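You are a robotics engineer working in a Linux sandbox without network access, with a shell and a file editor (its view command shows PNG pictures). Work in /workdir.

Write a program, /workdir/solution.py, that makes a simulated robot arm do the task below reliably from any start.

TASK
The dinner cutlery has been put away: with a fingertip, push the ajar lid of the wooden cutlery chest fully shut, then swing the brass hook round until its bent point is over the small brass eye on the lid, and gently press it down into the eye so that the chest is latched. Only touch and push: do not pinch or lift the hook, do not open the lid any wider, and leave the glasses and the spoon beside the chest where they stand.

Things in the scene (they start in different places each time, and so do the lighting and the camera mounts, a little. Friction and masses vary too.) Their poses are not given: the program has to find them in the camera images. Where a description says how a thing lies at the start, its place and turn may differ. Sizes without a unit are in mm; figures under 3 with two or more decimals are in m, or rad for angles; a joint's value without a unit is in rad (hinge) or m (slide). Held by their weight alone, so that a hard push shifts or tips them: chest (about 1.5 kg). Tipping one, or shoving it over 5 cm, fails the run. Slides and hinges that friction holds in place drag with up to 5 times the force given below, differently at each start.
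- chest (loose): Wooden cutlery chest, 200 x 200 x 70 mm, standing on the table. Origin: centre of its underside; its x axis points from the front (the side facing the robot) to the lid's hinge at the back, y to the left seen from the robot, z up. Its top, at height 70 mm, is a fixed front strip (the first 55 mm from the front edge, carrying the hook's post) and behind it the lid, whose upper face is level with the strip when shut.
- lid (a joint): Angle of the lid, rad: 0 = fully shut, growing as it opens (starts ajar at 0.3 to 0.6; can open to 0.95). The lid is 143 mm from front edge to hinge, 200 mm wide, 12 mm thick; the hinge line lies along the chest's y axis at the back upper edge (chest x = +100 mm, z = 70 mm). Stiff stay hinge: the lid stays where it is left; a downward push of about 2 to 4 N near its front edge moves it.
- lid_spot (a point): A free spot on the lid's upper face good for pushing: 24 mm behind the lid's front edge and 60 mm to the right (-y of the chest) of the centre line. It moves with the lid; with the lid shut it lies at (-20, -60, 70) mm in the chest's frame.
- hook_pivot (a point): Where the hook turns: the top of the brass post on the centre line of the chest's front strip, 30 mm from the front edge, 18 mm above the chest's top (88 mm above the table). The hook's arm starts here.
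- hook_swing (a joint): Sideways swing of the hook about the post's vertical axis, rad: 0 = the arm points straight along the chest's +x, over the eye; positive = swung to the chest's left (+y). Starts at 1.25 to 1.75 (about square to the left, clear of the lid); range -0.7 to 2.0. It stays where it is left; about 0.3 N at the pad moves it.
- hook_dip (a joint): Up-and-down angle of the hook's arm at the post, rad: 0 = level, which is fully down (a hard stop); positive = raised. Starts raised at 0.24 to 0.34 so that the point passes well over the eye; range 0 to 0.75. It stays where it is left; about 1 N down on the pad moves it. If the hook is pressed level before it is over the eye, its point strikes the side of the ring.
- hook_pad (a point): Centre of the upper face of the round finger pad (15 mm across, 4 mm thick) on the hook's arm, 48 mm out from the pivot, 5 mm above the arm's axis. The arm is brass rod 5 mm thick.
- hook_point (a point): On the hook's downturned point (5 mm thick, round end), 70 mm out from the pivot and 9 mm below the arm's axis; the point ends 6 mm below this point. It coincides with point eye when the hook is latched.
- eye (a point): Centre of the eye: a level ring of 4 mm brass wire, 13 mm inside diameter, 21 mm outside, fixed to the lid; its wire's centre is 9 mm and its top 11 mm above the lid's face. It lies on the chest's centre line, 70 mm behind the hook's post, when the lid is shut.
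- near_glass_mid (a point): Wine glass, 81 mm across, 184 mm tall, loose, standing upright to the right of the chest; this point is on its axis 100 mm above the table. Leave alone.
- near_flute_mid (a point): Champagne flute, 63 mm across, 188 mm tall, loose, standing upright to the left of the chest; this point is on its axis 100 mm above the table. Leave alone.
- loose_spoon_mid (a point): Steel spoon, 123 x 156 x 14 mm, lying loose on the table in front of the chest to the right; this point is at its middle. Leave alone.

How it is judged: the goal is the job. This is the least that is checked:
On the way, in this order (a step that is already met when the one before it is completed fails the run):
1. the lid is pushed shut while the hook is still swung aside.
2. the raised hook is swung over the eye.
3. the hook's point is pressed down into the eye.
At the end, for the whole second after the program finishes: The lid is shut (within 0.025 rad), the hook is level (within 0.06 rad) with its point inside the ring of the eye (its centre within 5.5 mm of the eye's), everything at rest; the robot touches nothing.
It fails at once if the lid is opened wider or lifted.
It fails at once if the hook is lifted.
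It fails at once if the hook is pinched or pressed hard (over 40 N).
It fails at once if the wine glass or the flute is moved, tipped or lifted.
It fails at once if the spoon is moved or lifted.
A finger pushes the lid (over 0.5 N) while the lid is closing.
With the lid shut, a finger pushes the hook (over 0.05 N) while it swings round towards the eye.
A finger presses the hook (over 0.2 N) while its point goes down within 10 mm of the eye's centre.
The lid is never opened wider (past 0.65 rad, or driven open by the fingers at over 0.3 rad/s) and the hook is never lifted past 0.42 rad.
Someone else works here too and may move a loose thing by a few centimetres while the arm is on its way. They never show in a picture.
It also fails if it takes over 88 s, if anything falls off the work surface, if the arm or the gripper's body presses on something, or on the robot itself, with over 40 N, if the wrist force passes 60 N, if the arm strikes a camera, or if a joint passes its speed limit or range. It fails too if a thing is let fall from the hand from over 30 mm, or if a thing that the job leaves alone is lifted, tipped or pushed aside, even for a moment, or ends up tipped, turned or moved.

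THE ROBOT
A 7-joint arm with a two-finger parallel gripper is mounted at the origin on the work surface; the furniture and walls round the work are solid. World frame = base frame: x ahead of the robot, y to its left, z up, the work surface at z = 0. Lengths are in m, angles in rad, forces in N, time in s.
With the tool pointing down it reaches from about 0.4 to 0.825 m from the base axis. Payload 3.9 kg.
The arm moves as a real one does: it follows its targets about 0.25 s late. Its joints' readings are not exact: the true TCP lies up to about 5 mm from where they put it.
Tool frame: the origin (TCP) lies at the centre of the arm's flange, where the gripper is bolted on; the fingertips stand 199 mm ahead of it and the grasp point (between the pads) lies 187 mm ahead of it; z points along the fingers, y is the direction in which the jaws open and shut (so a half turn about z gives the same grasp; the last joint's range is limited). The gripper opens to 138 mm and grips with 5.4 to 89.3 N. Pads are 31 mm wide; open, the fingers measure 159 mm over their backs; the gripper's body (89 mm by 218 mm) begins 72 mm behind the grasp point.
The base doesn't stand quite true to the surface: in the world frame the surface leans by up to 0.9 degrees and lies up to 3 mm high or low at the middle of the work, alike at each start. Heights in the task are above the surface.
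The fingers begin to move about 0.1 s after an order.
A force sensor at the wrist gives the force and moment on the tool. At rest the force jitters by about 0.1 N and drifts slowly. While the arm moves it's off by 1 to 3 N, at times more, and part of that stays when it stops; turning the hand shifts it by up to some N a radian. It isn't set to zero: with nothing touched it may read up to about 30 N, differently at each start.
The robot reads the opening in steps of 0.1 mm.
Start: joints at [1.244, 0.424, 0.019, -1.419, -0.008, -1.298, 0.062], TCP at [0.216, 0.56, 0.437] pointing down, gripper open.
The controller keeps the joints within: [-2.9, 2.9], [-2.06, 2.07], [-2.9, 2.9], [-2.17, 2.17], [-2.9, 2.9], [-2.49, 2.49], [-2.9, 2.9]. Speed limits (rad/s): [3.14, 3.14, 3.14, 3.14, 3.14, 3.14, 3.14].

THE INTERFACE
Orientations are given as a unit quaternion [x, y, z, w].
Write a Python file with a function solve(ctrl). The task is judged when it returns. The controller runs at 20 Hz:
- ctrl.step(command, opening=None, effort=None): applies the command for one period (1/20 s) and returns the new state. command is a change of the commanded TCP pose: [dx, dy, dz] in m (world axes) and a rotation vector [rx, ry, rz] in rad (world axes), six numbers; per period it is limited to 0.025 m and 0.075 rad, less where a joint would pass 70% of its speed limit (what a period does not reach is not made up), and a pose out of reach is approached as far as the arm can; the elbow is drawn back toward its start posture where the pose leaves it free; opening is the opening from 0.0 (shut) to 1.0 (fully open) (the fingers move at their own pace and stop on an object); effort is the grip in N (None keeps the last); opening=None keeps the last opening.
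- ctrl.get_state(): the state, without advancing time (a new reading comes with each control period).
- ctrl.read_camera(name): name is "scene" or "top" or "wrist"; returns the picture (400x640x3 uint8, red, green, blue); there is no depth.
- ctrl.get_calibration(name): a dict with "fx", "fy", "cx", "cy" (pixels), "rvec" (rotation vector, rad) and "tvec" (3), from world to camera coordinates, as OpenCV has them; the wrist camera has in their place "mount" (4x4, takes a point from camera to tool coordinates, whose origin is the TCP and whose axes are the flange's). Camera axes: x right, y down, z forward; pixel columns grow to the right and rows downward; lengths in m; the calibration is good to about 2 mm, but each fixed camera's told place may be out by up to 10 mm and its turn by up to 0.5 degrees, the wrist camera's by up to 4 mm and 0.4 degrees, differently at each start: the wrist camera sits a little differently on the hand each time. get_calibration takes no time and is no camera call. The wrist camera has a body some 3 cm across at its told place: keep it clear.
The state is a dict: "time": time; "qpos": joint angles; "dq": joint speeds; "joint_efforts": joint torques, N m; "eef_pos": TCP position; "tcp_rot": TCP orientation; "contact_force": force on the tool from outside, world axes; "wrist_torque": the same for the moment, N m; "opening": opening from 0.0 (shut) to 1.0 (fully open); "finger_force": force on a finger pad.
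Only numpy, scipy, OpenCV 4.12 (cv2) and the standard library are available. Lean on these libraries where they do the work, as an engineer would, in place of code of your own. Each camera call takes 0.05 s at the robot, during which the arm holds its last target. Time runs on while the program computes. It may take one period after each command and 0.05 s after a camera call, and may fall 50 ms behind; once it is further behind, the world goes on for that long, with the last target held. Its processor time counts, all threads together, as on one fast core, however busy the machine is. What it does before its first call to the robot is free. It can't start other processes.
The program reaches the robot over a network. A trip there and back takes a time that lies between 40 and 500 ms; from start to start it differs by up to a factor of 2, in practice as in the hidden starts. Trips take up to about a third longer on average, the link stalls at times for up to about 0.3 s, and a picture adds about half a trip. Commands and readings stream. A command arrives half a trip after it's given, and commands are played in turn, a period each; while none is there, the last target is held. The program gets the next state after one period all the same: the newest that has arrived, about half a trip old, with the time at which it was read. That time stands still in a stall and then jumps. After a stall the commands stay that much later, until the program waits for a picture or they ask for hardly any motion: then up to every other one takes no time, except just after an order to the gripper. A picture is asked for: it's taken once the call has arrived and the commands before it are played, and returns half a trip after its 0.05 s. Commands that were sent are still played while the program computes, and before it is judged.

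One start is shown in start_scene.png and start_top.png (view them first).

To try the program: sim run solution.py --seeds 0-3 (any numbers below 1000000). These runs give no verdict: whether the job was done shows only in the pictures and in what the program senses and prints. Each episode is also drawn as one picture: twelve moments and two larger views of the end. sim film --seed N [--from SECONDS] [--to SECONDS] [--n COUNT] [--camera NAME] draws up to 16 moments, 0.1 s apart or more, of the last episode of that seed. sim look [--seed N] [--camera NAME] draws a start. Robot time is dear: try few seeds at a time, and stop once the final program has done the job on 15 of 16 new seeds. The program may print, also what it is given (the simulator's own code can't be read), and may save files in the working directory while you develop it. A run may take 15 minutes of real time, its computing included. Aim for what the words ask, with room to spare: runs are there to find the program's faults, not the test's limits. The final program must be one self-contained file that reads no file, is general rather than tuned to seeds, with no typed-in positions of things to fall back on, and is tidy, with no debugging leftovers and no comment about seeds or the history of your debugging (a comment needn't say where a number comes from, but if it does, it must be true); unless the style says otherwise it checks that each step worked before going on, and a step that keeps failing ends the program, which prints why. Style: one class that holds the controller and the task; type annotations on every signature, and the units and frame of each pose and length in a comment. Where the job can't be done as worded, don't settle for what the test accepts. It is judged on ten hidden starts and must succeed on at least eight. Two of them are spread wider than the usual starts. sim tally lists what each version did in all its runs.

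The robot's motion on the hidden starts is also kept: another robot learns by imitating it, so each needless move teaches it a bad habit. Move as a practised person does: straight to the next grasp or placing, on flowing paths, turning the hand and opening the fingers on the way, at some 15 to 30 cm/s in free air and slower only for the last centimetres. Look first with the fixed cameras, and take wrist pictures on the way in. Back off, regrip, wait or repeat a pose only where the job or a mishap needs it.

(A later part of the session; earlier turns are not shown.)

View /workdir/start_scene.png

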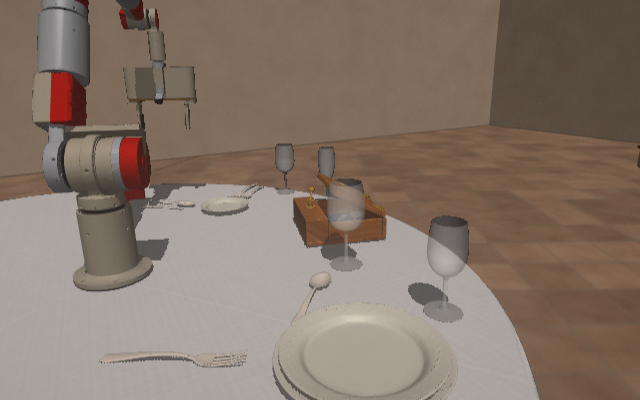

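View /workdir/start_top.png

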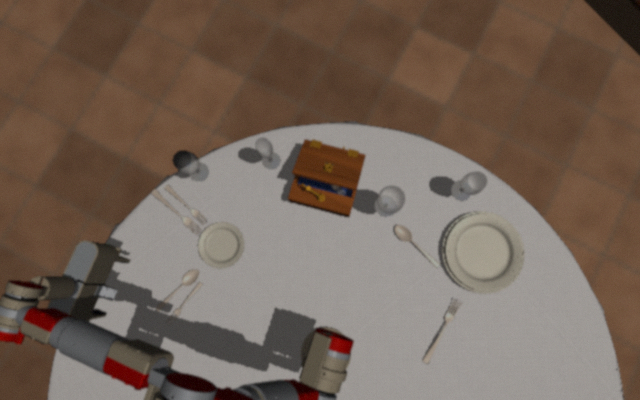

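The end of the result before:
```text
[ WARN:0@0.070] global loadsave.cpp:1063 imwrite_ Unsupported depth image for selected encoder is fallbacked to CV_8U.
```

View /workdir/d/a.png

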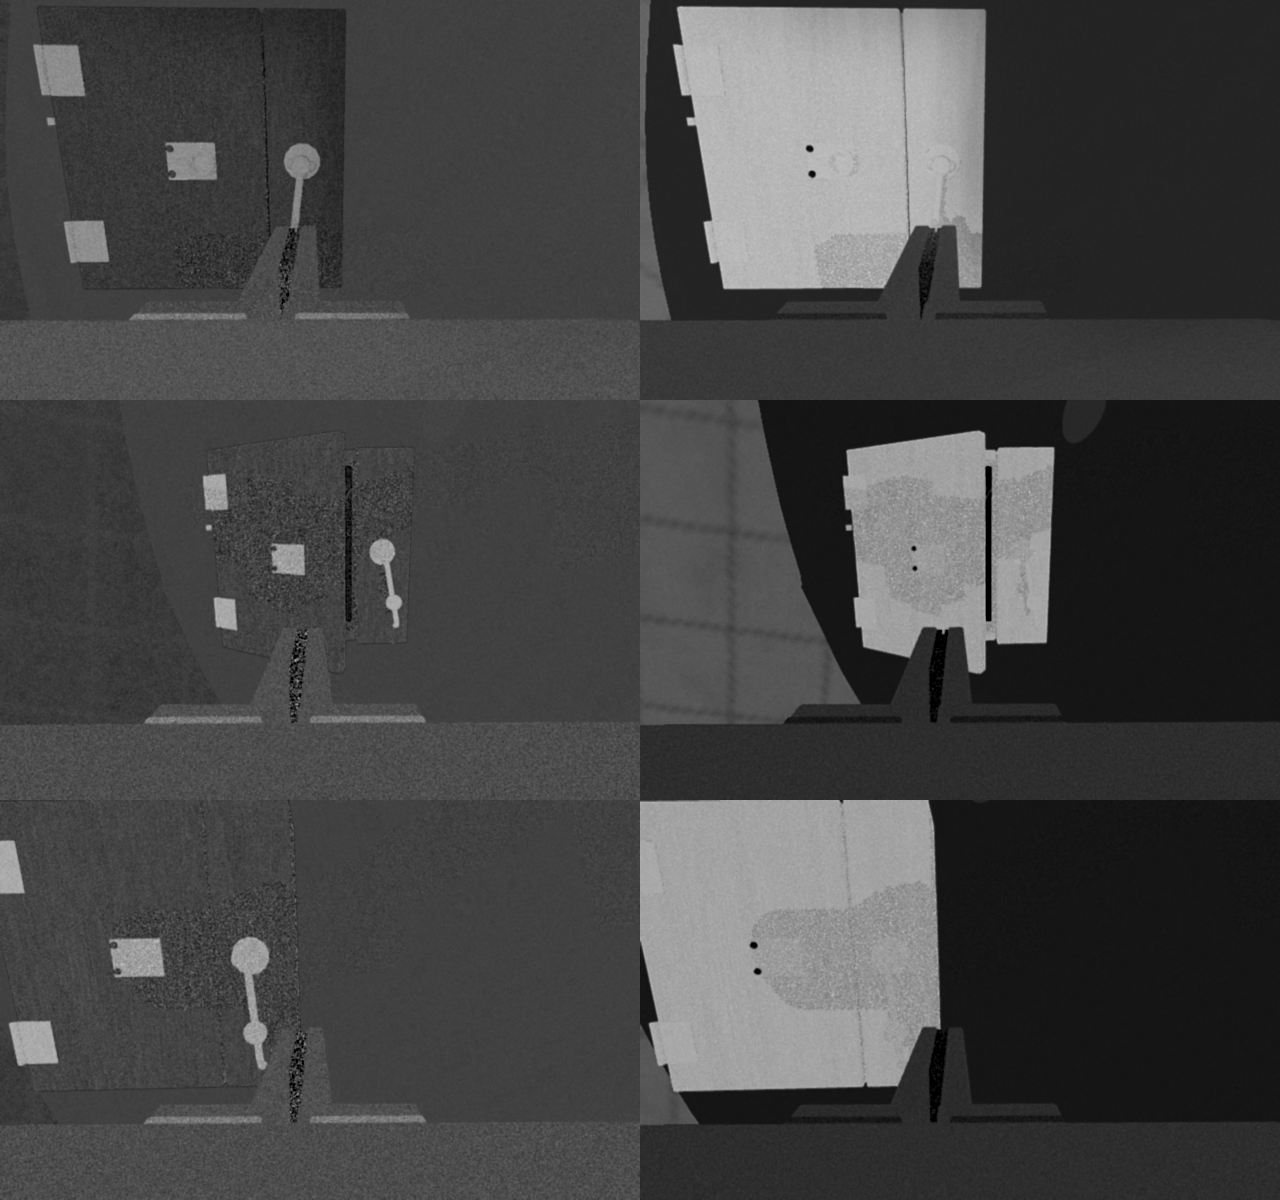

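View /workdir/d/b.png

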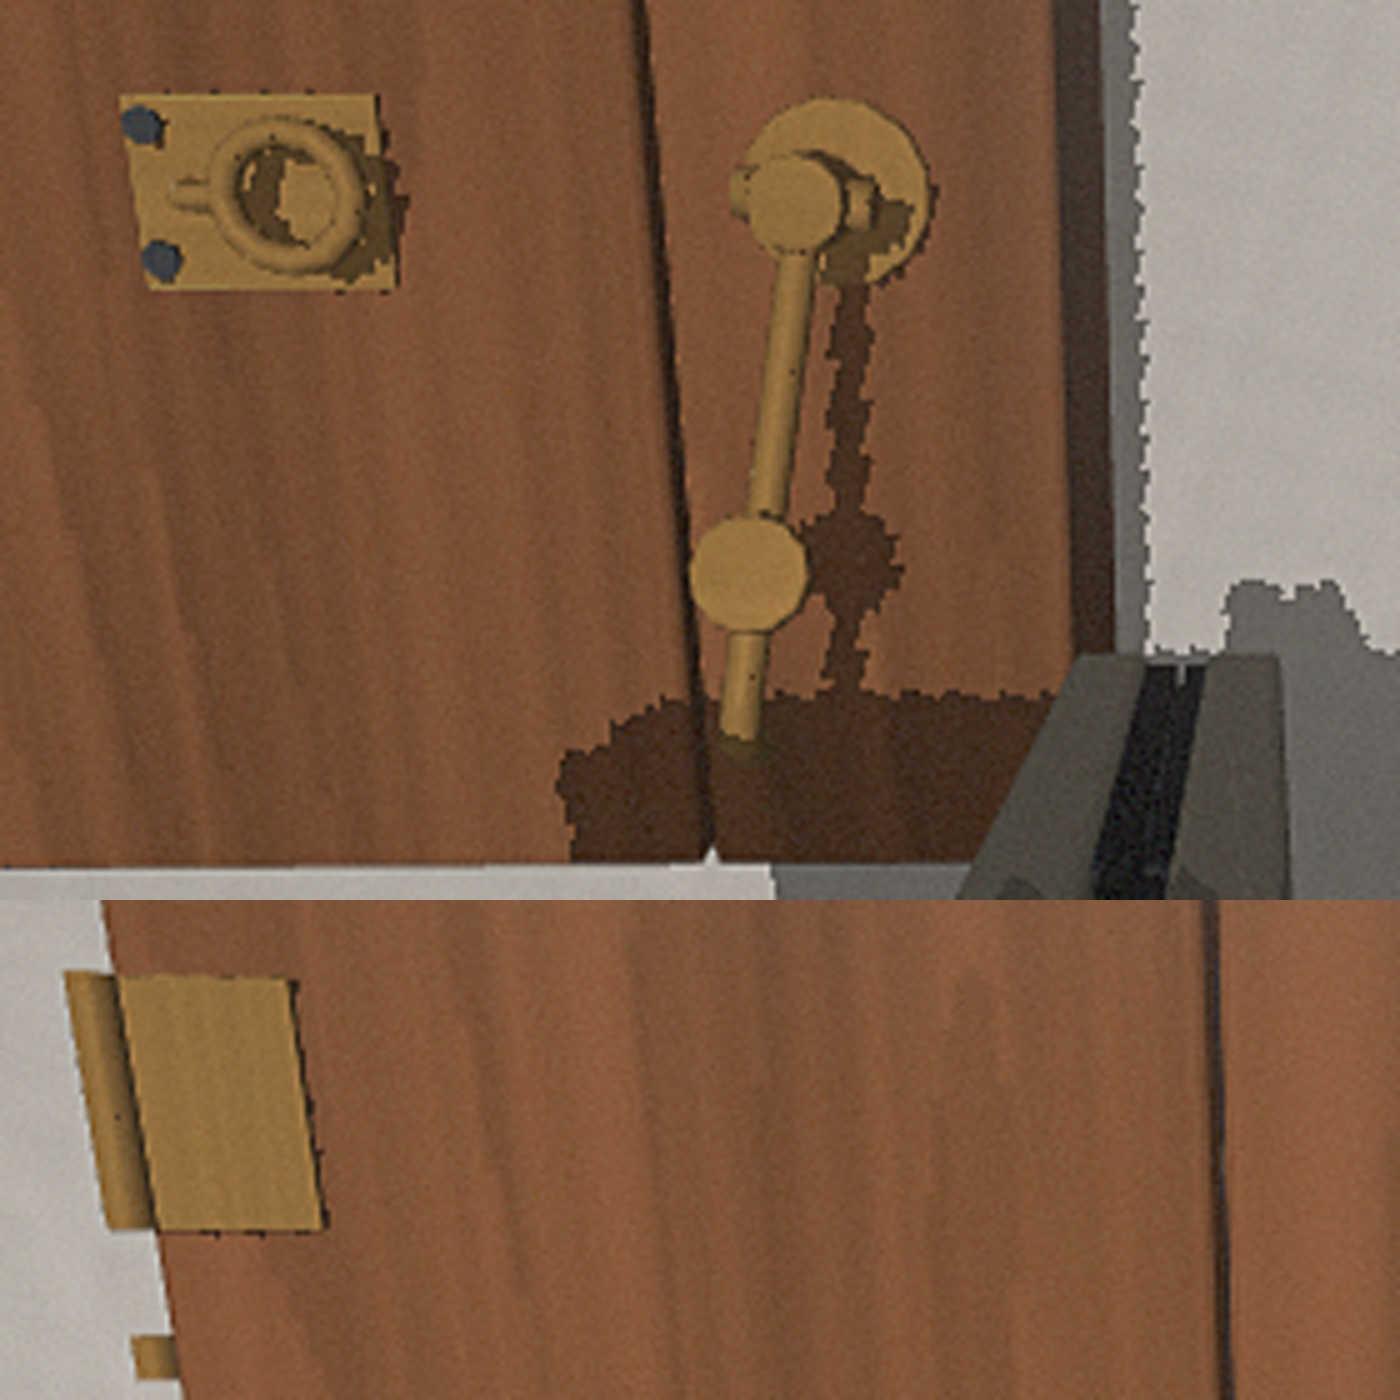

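```bash
cd /workdir; cat > vis.py <<'E'
import itertools
import cv2
import numpy as np
from scipy.ndimage import map_coordinates
from scipy.optimize import least_squares
from scipy.spatial.transform import Rotation

Array = np.ndarray
Pose = np.ndarray  # 4x4 rigid transform, translation in m

# Frames: world (robot base), tool (flange) and chest (centre of its underside, x to the hinge,
# y left, z up). The lid's frame equals the chest's when shut. The hook's frame lies at its pivot,
# with x along its arm. All lengths are in m and all angles in rad unless marked mm or px.
TOP = 0.070                                  # chest z of the strip and of the shut lid
HINGE = np.array([0.100, 0.0, TOP])          # chest frame
PIVOT = np.array([-0.070, 0.0, 0.088])       # chest frame
PAD = np.array([0.048, 0.0, 0.005])          # hook frame: centre of the pad's upper face
PAD_RADIUS = 0.0075
TIP = np.array([0.0, 0.0, 0.199])            # tool frame: centre of the shut fingers' end face

# A chest estimate is a vector: position (world, m), lean about the world's x and y, yaw, then the
# lid's angle and the hook's swing and dip (rad).
X, Y, Z, ROLL, PITCH, YAW, LID, SWING, DIP = range(9)
ON_CHEST, ON_LID, ON_HOOK = range(3)
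WOOD, BRASS = range(2)


def box(x: tuple[float, float], y: tuple[float, float], z: tuple[float, float]) -> Array:
    """Corners (m) of a box whose extents are given in mm."""
    return np.array(list(itertools.product(x, y, z))) / 1000


def rod(start: tuple[float, ...], end: tuple[float, ...], radius: float) -> Array:
    """Rim points (m) of a cylinder given in mm, its axis parallel to x, y or z."""
    angle = np.linspace(0, 2 * np.pi, 20, endpoint=False)
    across = np.eye(3)[np.equal(start, end)]
    rim = radius * np.c_[np.cos(angle), np.sin(angle)] @ across
    return np.vstack([rim + start, rim + end]) / 1000


# The chest as convex parts: (body, material, corners in that body's frame).
PARTS = [
    (ON_CHEST, WOOD, box((-100, 100), (-100, 100), (0, 58))),
    (ON_CHEST, WOOD, box((-100, -45), (-100, 100), (0, 70))),
    (ON_LID, WOOD, box((-43, 100), (-100, 100), (58, 70))),
    (ON_LID, BRASS, box((-12, 20), (-13, 13), (70, 72))),            # plate under the eye
    (ON_LID, BRASS, box((78, 106), (45, 75), (70, 71))),             # hinges
    (ON_LID, BRASS, box((78, 106), (-75, -45), (70, 71))),
    (ON_CHEST, BRASS, rod((-70, 0, 70), (-70, 0, 72), 12)),          # foot of the post
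    (ON_CHEST, BRASS, rod((-70, 0, 72), (-70, 0, 93), 6.5)),         # post
    (ON_HOOK, BRASS, rod((0, 0, 0), (72, 0, 0), 2.5)),               # arm
    (ON_HOOK, BRASS, rod((48, 0, 1), (48, 0, 5), 7.5)),              # pad
    (ON_HOOK, BRASS, rod((70, 0, -14), (70, 0, 0), 2.5)),            # point
]
# What the shut hand hides from the wrist camera (tool frame).
HAND = [box((-16, 16), (-13, 13), (115, 201)), box((-45, 17), (-110, 110), (100, 121))]


def make_pose(rotation: Rotation, position: Array) -> Pose:
    pose = np.eye(4)
    pose[:3, :3], pose[:3, 3] = rotation.as_matrix(), position
    return pose


def transform(pose: Pose, points: Array) -> Array:
    return points @ pose[:3, :3].T + pose[:3, 3]


def body_poses(chest: Array) -> Array:
    """World poses of the chest, its lid and its hook, for a chest estimate."""
    base = make_pose(Rotation.from_euler("zyx", chest[[YAW, PITCH, ROLL]]), chest[:3])
    lift = Rotation.from_rotvec([0.0, chest[LID], 0.0])
    hook = Rotation.from_euler("yz", [-chest[DIP], chest[SWING]])
    return base @ np.array([np.eye(4), make_pose(lift, HINGE - lift.apply(HINGE)), make_pose(hook, PIVOT)])


def project(lens: dict, points: Array) -> Array:
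    """Pixels of points given in the camera's frame."""
    return points[:, :2] / points[:, 2:] * [lens["fx"], lens["fy"]] + [lens["cx"], lens["cy"]]


def colour_maps(picture: Array) -> Array:
    """Two maps that shadows hardly change: bright on the whole chest, and bright on brass."""
    red, green, blue = cv2.split(cv2.log(picture.astype(np.float32) + 4))
    return np.array([cv2.GaussianBlur(m, (0, 0), 1.0) for m in (red - blue, 2 * green - red - blue)])


def silhouette(shapes: list[Array], size: tuple[int, ...]) -> Array:
    """Mask of the convex hulls of sets of pixels."""
    mask = np.zeros(size, np.uint8)
    for pixels in shapes:
        cv2.fillConvexPoly(mask, cv2.convexHull(np.round(pixels).astype(np.int32)), 1)
    return mask


def sample(image: Array, pixels: Array, outside: float = 0.0) -> Array:
    """Bilinear values of an image at pixels (..., 2)."""
    return map_coordinates(image, [pixels[..., 1], pixels[..., 0]], np.float32, order=1, cval=outside)


def find_edges(image: Array, pixels: Array, normals: Array, reach: int) -> tuple[Array, Array]:
    """Offset (px) and height of the steepest fall of an image along each outward normal."""
    steps = np.arange(-reach - 1.5, reach + 2)
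    profile = sample(image, pixels[:, None] + steps[:, None] * normals[:, None], np.nan)
    fall = np.nan_to_num(profile[:, :-1] - profile[:, 1:])
    best = fall[:, 1:-1].argmax(axis=1) + 1
    before, peak, after = (fall[np.arange(len(fall)), best + k] for k in (-1, 0, 1))
    fraction = np.clip((after - before) / (2 * (2 * peak - before - after) + 1e-9), -0.5, 0.5)
    return steps[best] + 0.5 + fraction, before + peak + after


def part_pixels(lens: dict, view: Pose, chest: Array) -> list[Array]:
    """Pixels of each part's corners; view takes world points to the camera's frame."""
    poses = view @ body_poses(chest)
    return [project(lens, transform(poses[body], corners)) for body, _, corners in PARTS]


def outline(lens: dict, view: Pose, chest: Array, hidden: Array) -> tuple[Array, ...]:
    """Visible points on the outlines of the chest and of its brass.

    Returns their bodies, materials, places (body frame), pixels and outward normals (image).
    """
    shapes = part_pixels(lens, view, chest)
    covered = [silhouette(shapes, hidden.shape),
               silhouette([s for s, part in zip(shapes, PARTS) if part[1] == BRASS], hidden.shape)]
    poses = view @ body_poses(chest)
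    found = []
    for (body, material, corners), shape in zip(PARTS, shapes):
        hull = cv2.convexHull(shape.astype(np.float32), returnPoints=False)[:, 0]
        hull = np.append(hull, hull[0])
        sides = np.diff(shape[hull], axis=0)
        lengths = np.linalg.norm(sides, axis=1) + 1e-6
        run = np.r_[0, np.cumsum(lengths)]
        at = np.arange(1.0, run[-1], 3.0 if material == BRASS else 7.0)
        side = np.searchsorted(run, at) - 1
        places = np.column_stack([np.interp(at, run, axis) for axis in corners[hull].T])
        pixels = project(lens, transform(poses[body], places))
        normals = (sides[:, ::-1] * [1, -1] / lengths[:, None])[side]
        free = (sample(covered[material], pixels + 3 * normals) == 0) & (sample(hidden, pixels, 1) == 0)
        found.append((np.full(free.sum(), body), np.full(free.sum(), material),
                      places[free], pixels[free], normals[free]))
    return tuple(np.concatenate(column) for column in zip(*found))


def fit_chest(maps: Array, lens: dict, view: Pose, hidden: Array, start: Array, prior: Array,
              spread: Array, reaches: tuple[int, ...], with_hook: bool = True) -> tuple[Array, Array]:
    """Fit the model's outlines to a picture, searching over each of the reaches (px) in turn.

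    Returns the estimate and, for each body, the share of its outline that the picture bears out.
    """
    chest = start.copy()
    for reach in reaches:
        bodies, materials, places, pixels, normals = outline(lens, view, chest, hidden)
        offsets, heights = np.zeros((2, len(bodies)))
        for material in (WOOD, BRASS):
            pick = materials == material
            offsets[pick], heights[pick] = find_edges(maps[material], pixels[pick], normals[pick], reach)
        used = (heights > 0.17) & (with_hook | (bodies != ON_HOOK))
        edges = pixels + offsets[:, None] * normals

        def misfit(estimate: Array) -> Array:
            poses = (view @ body_poses(estimate))[bodies]
            seen = project(lens, np.einsum("nij,nj->ni", poses[:, :3, :3], places) + poses[:, :3, 3])
            return np.sum((seen - edges) * normals, axis=1)

        soft = max(0.7, reach / 4)  # px beyond which an edge counts less and less
        chest = least_squares(
            lambda e: np.r_[soft * np.arcsinh(misfit(e)[used] / soft), (e - prior) / spread],
            chest, x_scale=spread, loss="soft_l1", f_scale=2 * soft, max_nfev=4).x
    agrees = used & (np.abs(misfit(chest)) < 1.5)
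    return chest, np.array([agrees[bodies == b].sum() / max((bodies == b).sum(), 20) for b in range(3)])
E
cat > t1.py <<'E'
from vis import *
import pickle,glob,time
np.set_printoptions(precision=4,suppress=True,linewidth=150)
D=[pickle.load(open(f,'rb')) for f in sorted(glob.glob('d/p1*'))]
out=[];rect=[]
for d,sw in zip(D,(1.45,1.66)):
    lens=d['cal']['wrist'];M=lens['mount']
    ch=np.array([*d['c'][:2],0,0,0,d['c'][2],.45,sw,.29])
    for i in (2,3,5,6,7):
        n,tag,im,s0,s=d['pics'][i]
        view=np.linalg.inv(make_pose(Rotation.from_quat(s['tcp_rot']),s['eef_pos'])@M)
        t=time.process_time()
        maps=colour_maps(im)
        hid=cv2.dilate(silhouette([project(lens,transform(np.linalg.inv(M),h)) for h in HAND],im.shape[:2]),np.ones((15,15)))
        if i==5: ch[LID]=0
        pr=ch.copy();pr[DIP]=.29;pr[3:5]=0
        ch,q=fit_chest(maps,lens,view,hid,ch,pr,np.array([.02,.02,.01,.01,.01,.1,.1,.2,.03]),(20,12,6,3,3) if i==2 else (8,4,3,3))
        print(tag,ch,q,time.process_time()-t)
        o=cv2.resize(im[:,:,::-1],None,fx=2,fy=2)
        for p in outline(lens,view,ch,hid)[3]: cv2.circle(o,tuple(np.round(p*2+.5).astype(int)),1,(0,255,0),-1)
        if i in(2,6,7):out.append(o[:660,:900])
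        if i==6:
            g=np.stack(np.meshgrid(np.arange(-110,110,.2),np.arange(-110,110,.2),[71.]),-1).reshape(-1,3)/1e3
            px=project(lens,transform(view@body_poses(ch)[0],g)).reshape(1100,1100,2).astype(np.float32)
            r=cv2.remap(maps[1],px[...,0],px[...,1],1)>0.25
            for st in cv2.connectedComponentsWithStats(r.astype(np.uint8))[2][1:]:
                if st[4]>300: print('   blob x',st[0]*.2-110,(st[0]+st[2])*.2-110,'y',st[1]*.2-110,(st[1]+st[3])*.2-110)
cv2.imwrite('d/a.png',np.vstack([np.hstack([out[i],out[i+3]]) for i in range(3)]))
E
OMP_NUM_THREADS=1 python3 t1.py
```

View /workdir/d/a.png

```text
v1 [ 0.5418  0.0699 -0.0007  0.006  -0.0082  0.3214  0.3984  1.4758  0.2834] [0.9718 0.7455 0.9286] 0.087332199
v2 [ 0.5428  0.0701  0.0012  0.0105 -0.0127  0.3194  0.3807  1.4826  0.2899] [0.9032 0.8533 0.95  ] 0.0619034220000001
v3 [ 0.5421  0.0689  0.0008  0.0084 -0.0047  0.3208  0.0105  1.4926  0.2901] [0.9273 0.8    0.75  ] 0.06803175100000003
v4 [ 0.5417  0.0688  0.0015  0.0048 -0.0038  0.3193 -0.0112  1.4575  0.2893] [0.9344 0.7675 0.9091] 0.06692893999999994
   blob x 100.4 105.80000000000001 y -76.19999999999999 -45.0
   blob x 77.0 100.20000000000002 y -75.4 -45.0
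   blob x 100.80000000000001 105.0 y -29.39999999999999 -25.19999999999999
   blob x -7.599999999999994 25.0 y -12.599999999999994 12.600000000000009
   blob x -63.8 -59.199999999999996 y -9.599999999999994 -3.1999999999999886
   blob x 77.20000000000002 105.80000000000001 y 44.60000000000002 77.0
v5 [ 0.5432  0.0691  0.0005  0.0003 -0.0116  0.3216  0.0014  1.4462  0.2595] [0.8349 0.696  0.875 ] 0.059661323000000044
v1 [ 0.549  -0.0909  0.      0.0019 -0.0123 -0.3302  0.5474  1.7161  0.2887] [0.8846 0.8    0.9808] 0.08325927500000008
v2 [ 0.5495 -0.091   0.0012  0.0051 -0.0152 -0.3311  0.4899  1.7357  0.2899] [0.9677 0.8571 0.5   ] 0.043517794
v3 [ 0.5486 -0.091   0.0014  0.0186 -0.0067 -0.3321 -0.1174  1.7604  0.2901] [0.9159 0.7905 0.1   ] 0.031198019000000077
v4 [ 0.5481 -0.0922  0.0018  0.0049 -0.0076 -0.3347 -0.0116  1.7072  0.289 ] [0.8774 0.7431 0.8   ] 0.03153327200000011
   blob x 76.80000000000001 106.0 y -76.4 -44.2
   blob x 100.20000000000002 105.60000000000002 y -30.19999999999999 -24.39999999999999
   blob x -8.399999999999991 25.400000000000006 y -12.799999999999997 13.0
   blob x -85.8 -57.4 y -12.399999999999991 87.4
   blob x 77.0 106.20000000000002 y 44.0 77.80000000000001
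v5 [ 0.55   -0.0897  0.0004  0.0278 -0.0173 -0.3314  0.0603  1.7172  0.2705] [0.79   0.6625 0.8367] 0.03280901199999997
```

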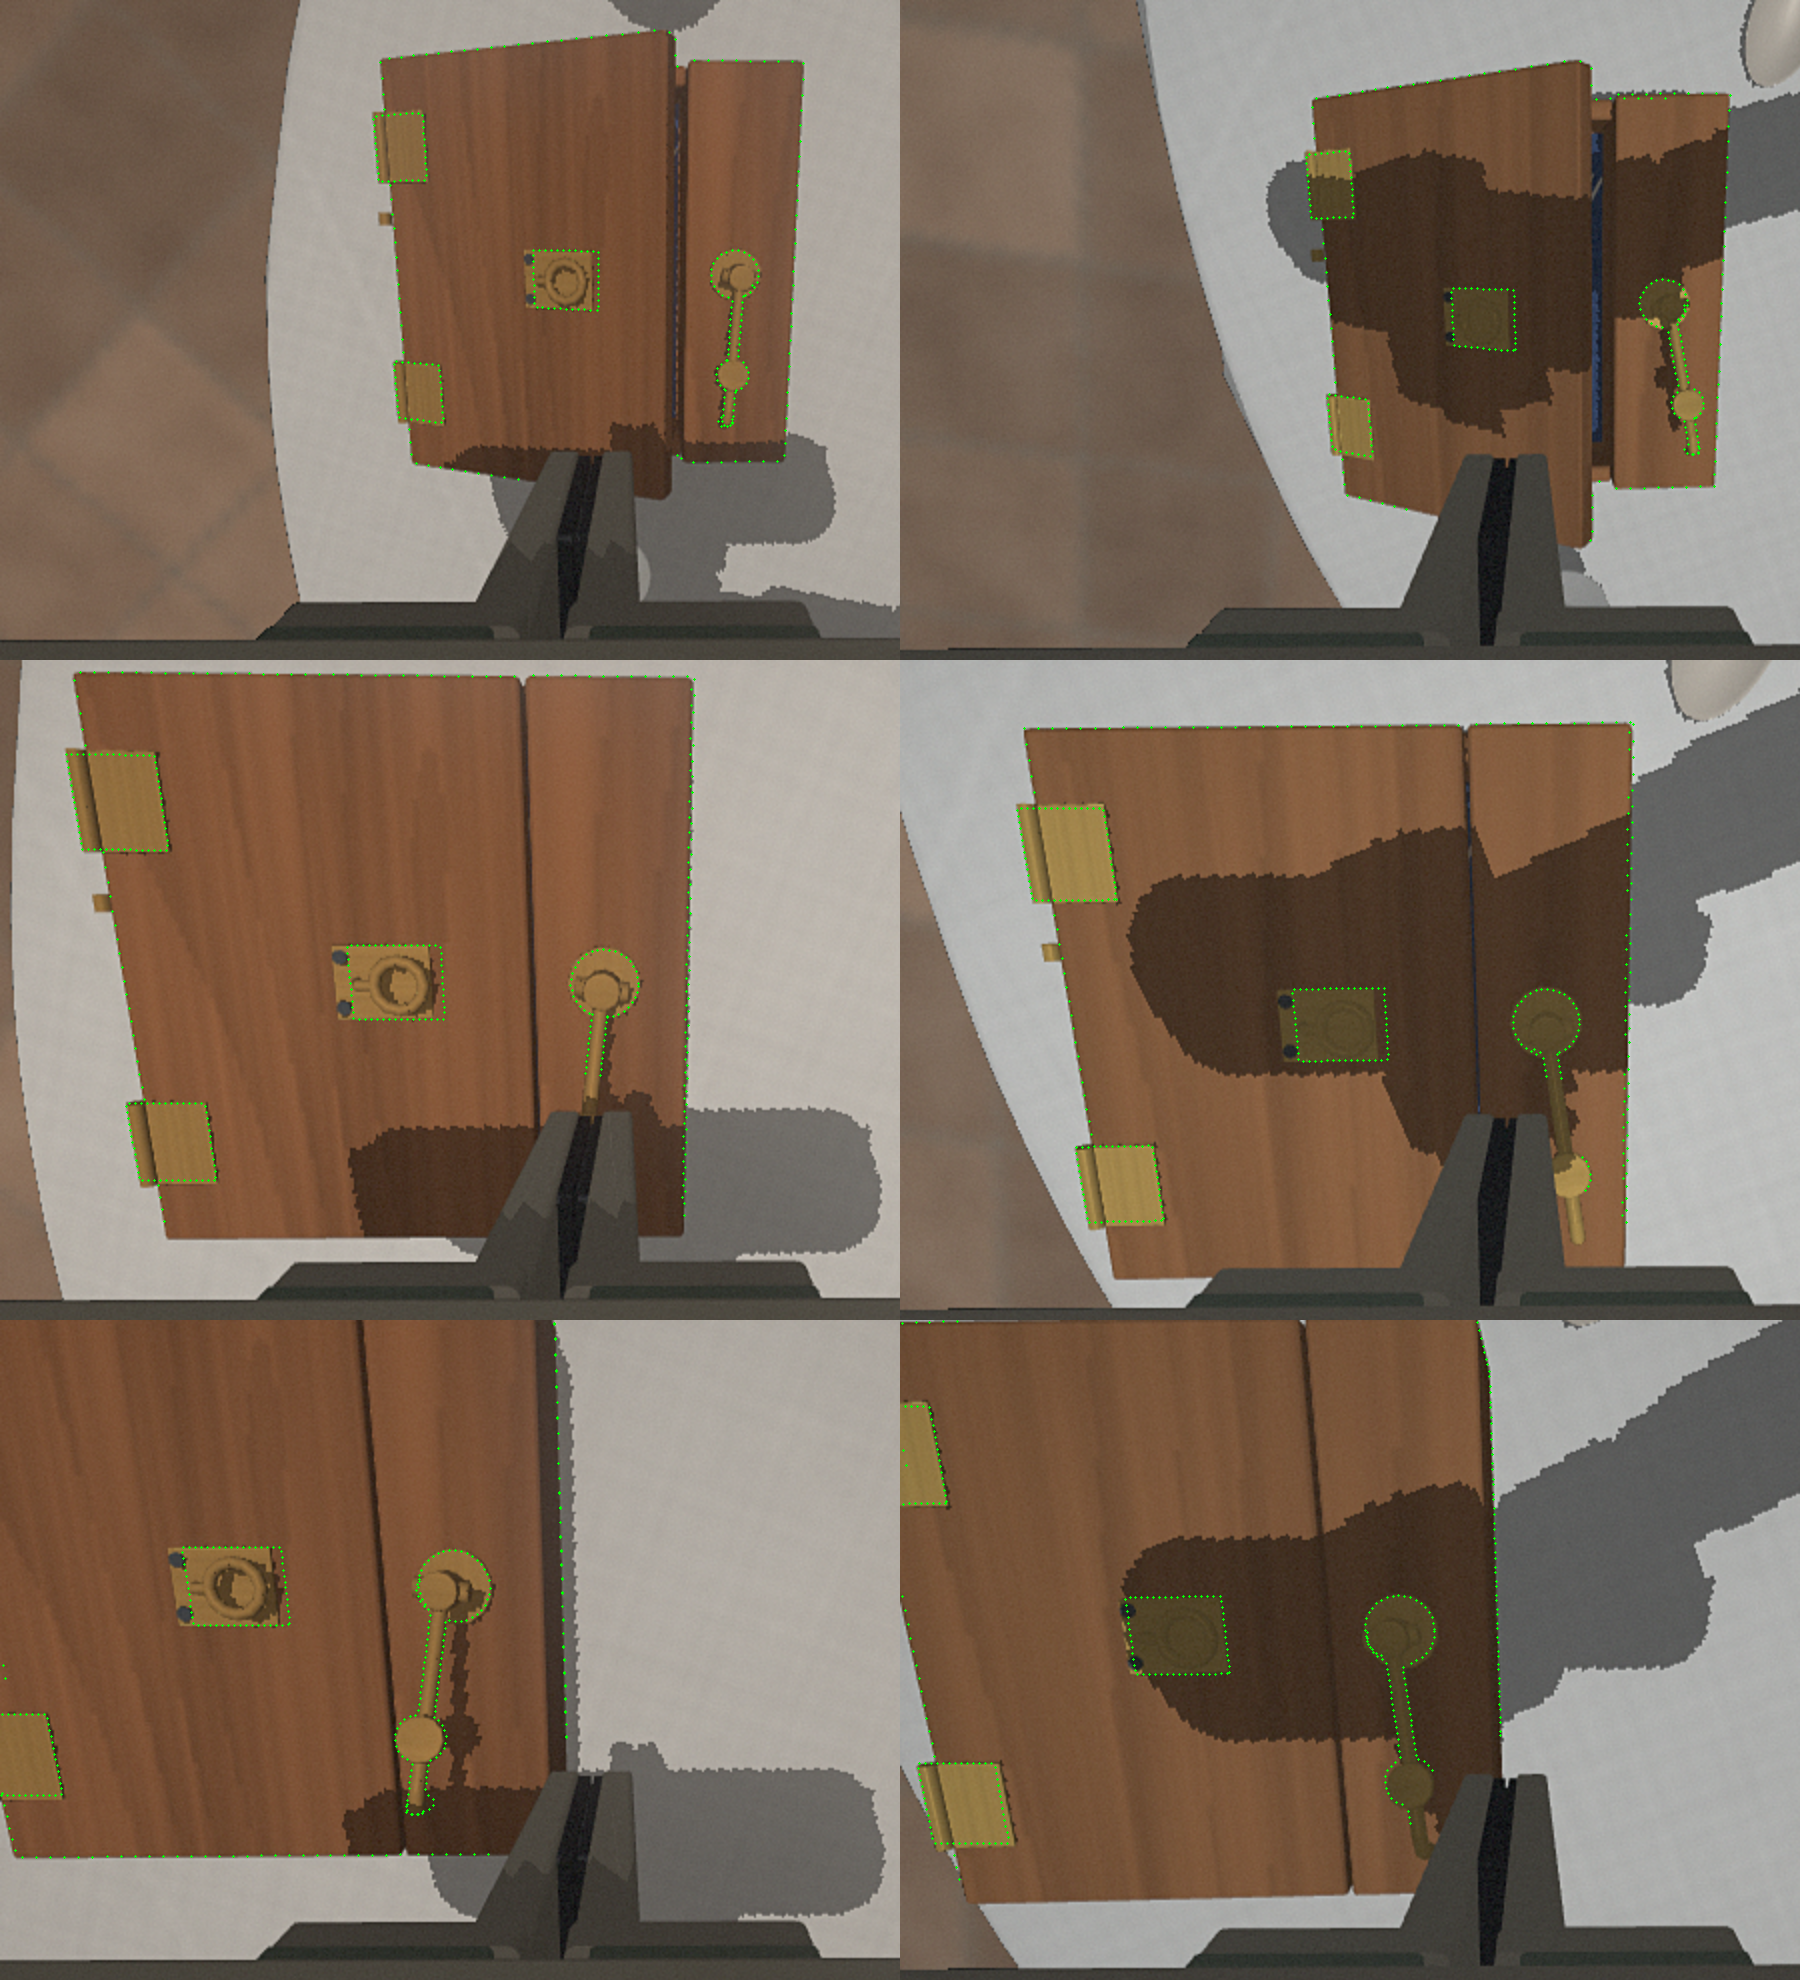

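```bash
cd /workdir; for s in $(seq 0 15); do f=$(sim look --seed $s --camera wrist | awk '{print $2}'); mv $f d/w_$s.png; done
python3 - <<'E'
s=open('vis.py').read()
s=s.replace("box((-12, 20), (-13, 13), (70, 72))),            #","box((-8, 25), (-12.5, 12.5), (70, 71.5))),        #")
s=s.replace('''    (ON_LID, BRASS, box((78, 106), (45, 75), (70, 71))),             # hinges
    (ON_LID, BRASS, box((78, 106), (-75, -45), (70, 71))),
''','''    (ON_LID, BRASS, box((77, 100), (45, 75), (70, 71))),             # hinge leaves
    (ON_LID, BRASS, box((77, 100), (-75, -45), (70, 71))),
    (ON_CHEST, BRASS, rod((102, 44, 70), (102, 76, 70), 3.5)),       # hinge barrels
    (ON_CHEST, BRASS, rod((102, -76, 70), (102, -44, 70), 3.5)),
''')
s+='''

# Outline of the open fingers' ends as the wrist camera sees it, clockwise in the picture (tool frame, mm).
FINGER_EDGES = [((15, -79.5, 165), (15, -79.5, 197)), ((15, -78.5, 199), (15, -73.5, 199)),
                ((12, -69, 199), (-12, -69, 199)), ((-12, 69, 199), (12, 69, 199)),
                ((15, 73.5, 199), (15, 78.5, 199)), ((15, 79.5, 197), (15, 79.5, 165))]


def correct_mount(picture: Array, lens: dict) -> tuple[Pose, float]:
    """Shift the wrist camera's told mount until the open fingers appear where they are.

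    Returns the mount (camera to tool) and the share of the fingers' outline that bears it out.
    """
    dark = -cv2.GaussianBlur(cv2.log(picture.mean(axis=2, dtype=np.float32) + 30), (0, 0), 0.8)
    to_camera = np.linalg.inv(lens["mount"])
    places = transform(to_camera, np.vstack([np.linspace(a, b, 10) for a, b in FINGER_EDGES]) / 1000)
    pixels = project(lens, places).reshape(-1, 10, 2)
    along = np.repeat(pixels[:, -1] - pixels[:, 0], 10, axis=0)
    normals = along[:, ::-1] * [1, -1] / np.linalg.norm(along, axis=1, keepdims=True)
    grid = np.arange(-0.006, 0.0061, 0.001)
    shifts = np.array(list(itertools.product(grid, grid, grid[::2])))  # camera frame
    trial = project(lens, (places + shifts[:, None]).reshape(-1, 3)).reshape(len(shifts), -1, 2)
    contrast = sample(dark, trial - 1.5 * normals) - sample(dark, trial + 1.5 * normals)
    shift = shifts[np.minimum(contrast, 0.35).sum(axis=1).argmax()]
    for reach in (2, 1):
        pixels = project(lens, places + shift)
        offsets, heights = find_edges(dark, pixels, normals, reach)
        edges = pixels + offsets[:, None] * normals
        fit = least_squares(lambda s: np.sum((project(lens, places + s) - edges) * normals, axis=1),
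                            shift, x_scale=0.001, loss="cauchy", f_scale=0.7)
        shift = fit.x
    to_camera[:3, 3] += shift
    correct_mount.res=fit.fun.reshape(-1,10).mean(1)
    return np.linalg.inv(to_camera), float(np.mean((np.abs(fit.fun) < 1.5) & (heights > 0.05)))
'''
open('vis.py','w').write(s)
E
cat > t2.py <<'E'
from vis import *
import pickle,glob,time
np.set_printoptions(precision=2,suppress=True,linewidth=150)
lens=pickle.load(open(sorted(glob.glob('d/p1*'))[0],'rb'))['cal']['wrist']
o=[];A=[]
for s in range(16):
    im=cv2.imread(f'd/w_{s}.png')[:,:,::-1].copy()
    t=time.process_time();M,q=correct_mount(im,lens);print(s,(M-lens['mount'])[:3,3]*1e3,q,correct_mount.res,time.process_time()-t);A.append(np.r_[(M-lens['mount'])[:3,3]*1e3,correct_mount.res])
    b=cv2.resize((255*(im[:,:,::-1]/255.)**.6).astype(np.uint8),None,fx=4,fy=4,interpolation=cv2.INTER_CUBIC)
    for p in project(lens,transform(np.linalg.inv(M),np.vstack([np.linspace(a,b_,10) for a,b_ in FINGER_EDGES])/1e3)): cv2.circle(b,tuple(np.round(p*4+1.5).astype(int)),1,(0,0,255),-1)
    o.append(np.hstack([b[860:1160,400:760],b[860:1160,1640:1960]]))
print(np.mean(A,0),np.std(A,0))
cv2.imwrite('d/a.png',np.vstack([np.hstack(o[i*3:i*3+3]) for i in range(4)]))
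E
export OMP_NUM_THREADS=1; python3 t2.py; python3 t1.py | grep -v blob; cp d/a.png d/b.png; python3 t2.py >/dev/null
```

View /workdir/d/a.png

```text
0 [3.02 0.74 2.74] 1.0 [ 0.3   0.22  0.11 -0.02 -0.95 -0.07] 0.03045513999999999
1 [2.44 4.54 1.99] 1.0 [ 0.2   0.19  0.06  0.13 -0.48  0.14] 0.03114761599999999
2 [3.7  1.19 0.51] 1.0 [-0.49 -0.54 -0.13  0.68  0.39  0.63] 0.03834125400000005
3 [0.61 1.83 3.17] 1.0 [ 0.15  0.09  0.04  0.28 -0.29  0.29] 0.031816485000000005
4 [ 0.09  1.71 -1.67] 1.0 [ 0.26  0.26  0.09  0.01 -0.79 -0.09] 0.021541193999999986
5 [-2.08  0.9  -0.42] 1.0 [-0.38 -0.36 -0.12  0.6   0.32  0.57] 0.02401963000000007
6 [1.02 0.63 4.33] 1.0 [ 0.21  0.18  0.07  0.23 -0.63  0.18] 0.024947841999999998
7 [1.08 2.7  2.37] 1.0 [ 0.28  0.22  0.08  0.11 -0.81  0.14] 0.020802508999999914
8 [1.79 3.13 1.92] 0.9833333333333333 [-0.49 -0.89 -0.12  0.73  0.41  0.7 ] 0.020636760000000032
9 [0.65 0.16 2.12] 1.0 [-0.05 -0.07 -0.02  0.51 -0.08  0.41] 0.020888763000000088
10 [ 3.04  4.43 -0.49] 1.0 [ 0.23  0.16  0.1   0.14 -0.72  0.1 ] 0.021195065999999985
11 [ 3.95  0.38 -0.3 ] 1.0 [-0.43 -0.26 -0.1   0.6   0.21  0.6 ] 0.02061817399999999
12 [-0.5   2.31  3.98] 1.0 [-0.05 -0.17 -0.01  0.44  0.05  0.49] 0.01766492399999997
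13 [ 0.78 -0.33  2.76] 1.0 [-0.16 -0.29 -0.05  0.63  0.07  0.62] 0.02053796600000002
14 [2.44 1.03 1.95] 1.0 [ 0.08 -0.03  0.03  0.34 -0.13  0.24] 0.019504479000000075
15 [0.44 5.58 3.94] 1.0 [-0.16  0.01 -0.05  0.26  0.01  0.26] 0.029772083999999976
[ 1.41  1.93  1.81 -0.03 -0.08 -0.    0.35 -0.21  0.32] [1.57 1.67 1.73 0.28 0.31 0.08 0.24 0.45 0.25]
v1 [ 0.542   0.0699 -0.0003  0.0063 -0.0113  0.3222  0.394   1.4724  0.2836] [0.8113 0.8849 0.8929] 0.07506774299999996
v2 [ 0.5426  0.0701  0.0012  0.0114 -0.0091  0.3206  0.3994  1.4846  0.2899] [0.913  0.8939 0.95  ] 0.04979889400000004
v3 [ 0.5423  0.0687  0.001   0.0058 -0.0063  0.3215  0.0061  1.4935  0.2901] [0.9398 0.7949 0.8   ] 0.04615128000000002
v4 [ 0.5416  0.069   0.002   0.0058 -0.0038  0.3195 -0.0035  1.4567  0.2892] [0.9353 0.8859 0.9524] 0.047560787999999965
v5 [ 0.5432  0.0686  0.0018 -0.0012 -0.0158  0.3213 -0.0063  1.4417  0.2571] [0.8182 0.7742 0.8519] 0.030558070999999964
v1 [ 0.5491 -0.0909 -0.      0.0006 -0.0159 -0.3304  0.5482  1.7116  0.2887] [0.9091 0.8889 0.9808] 0.045542683999999944
v2 [ 0.5493 -0.0909  0.0007  0.0078 -0.0126 -0.3321  0.5495  1.7422  0.29  ] [0.9643 0.95   0.5   ] 0.03317034399999996
v3 [ 0.5489 -0.0911  0.0017  0.0143 -0.0136 -0.3317 -0.0064  1.7223  0.29  ] [0.9154 0.8444 0.1   ] 0.02897006000000002
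v4 [ 0.5485 -0.0921  0.002   0.0067 -0.0138 -0.3335 -0.005   1.7015  0.2901] [0.875  0.8603 0.75  ] 0.032858653000000126
v5 [ 0.5496 -0.0904  0.0017  0.0069 -0.0156 -0.3296 -0.0078  1.7049  0.2805] [0.8226 0.7086 1.    ] 0.03331430799999979
```

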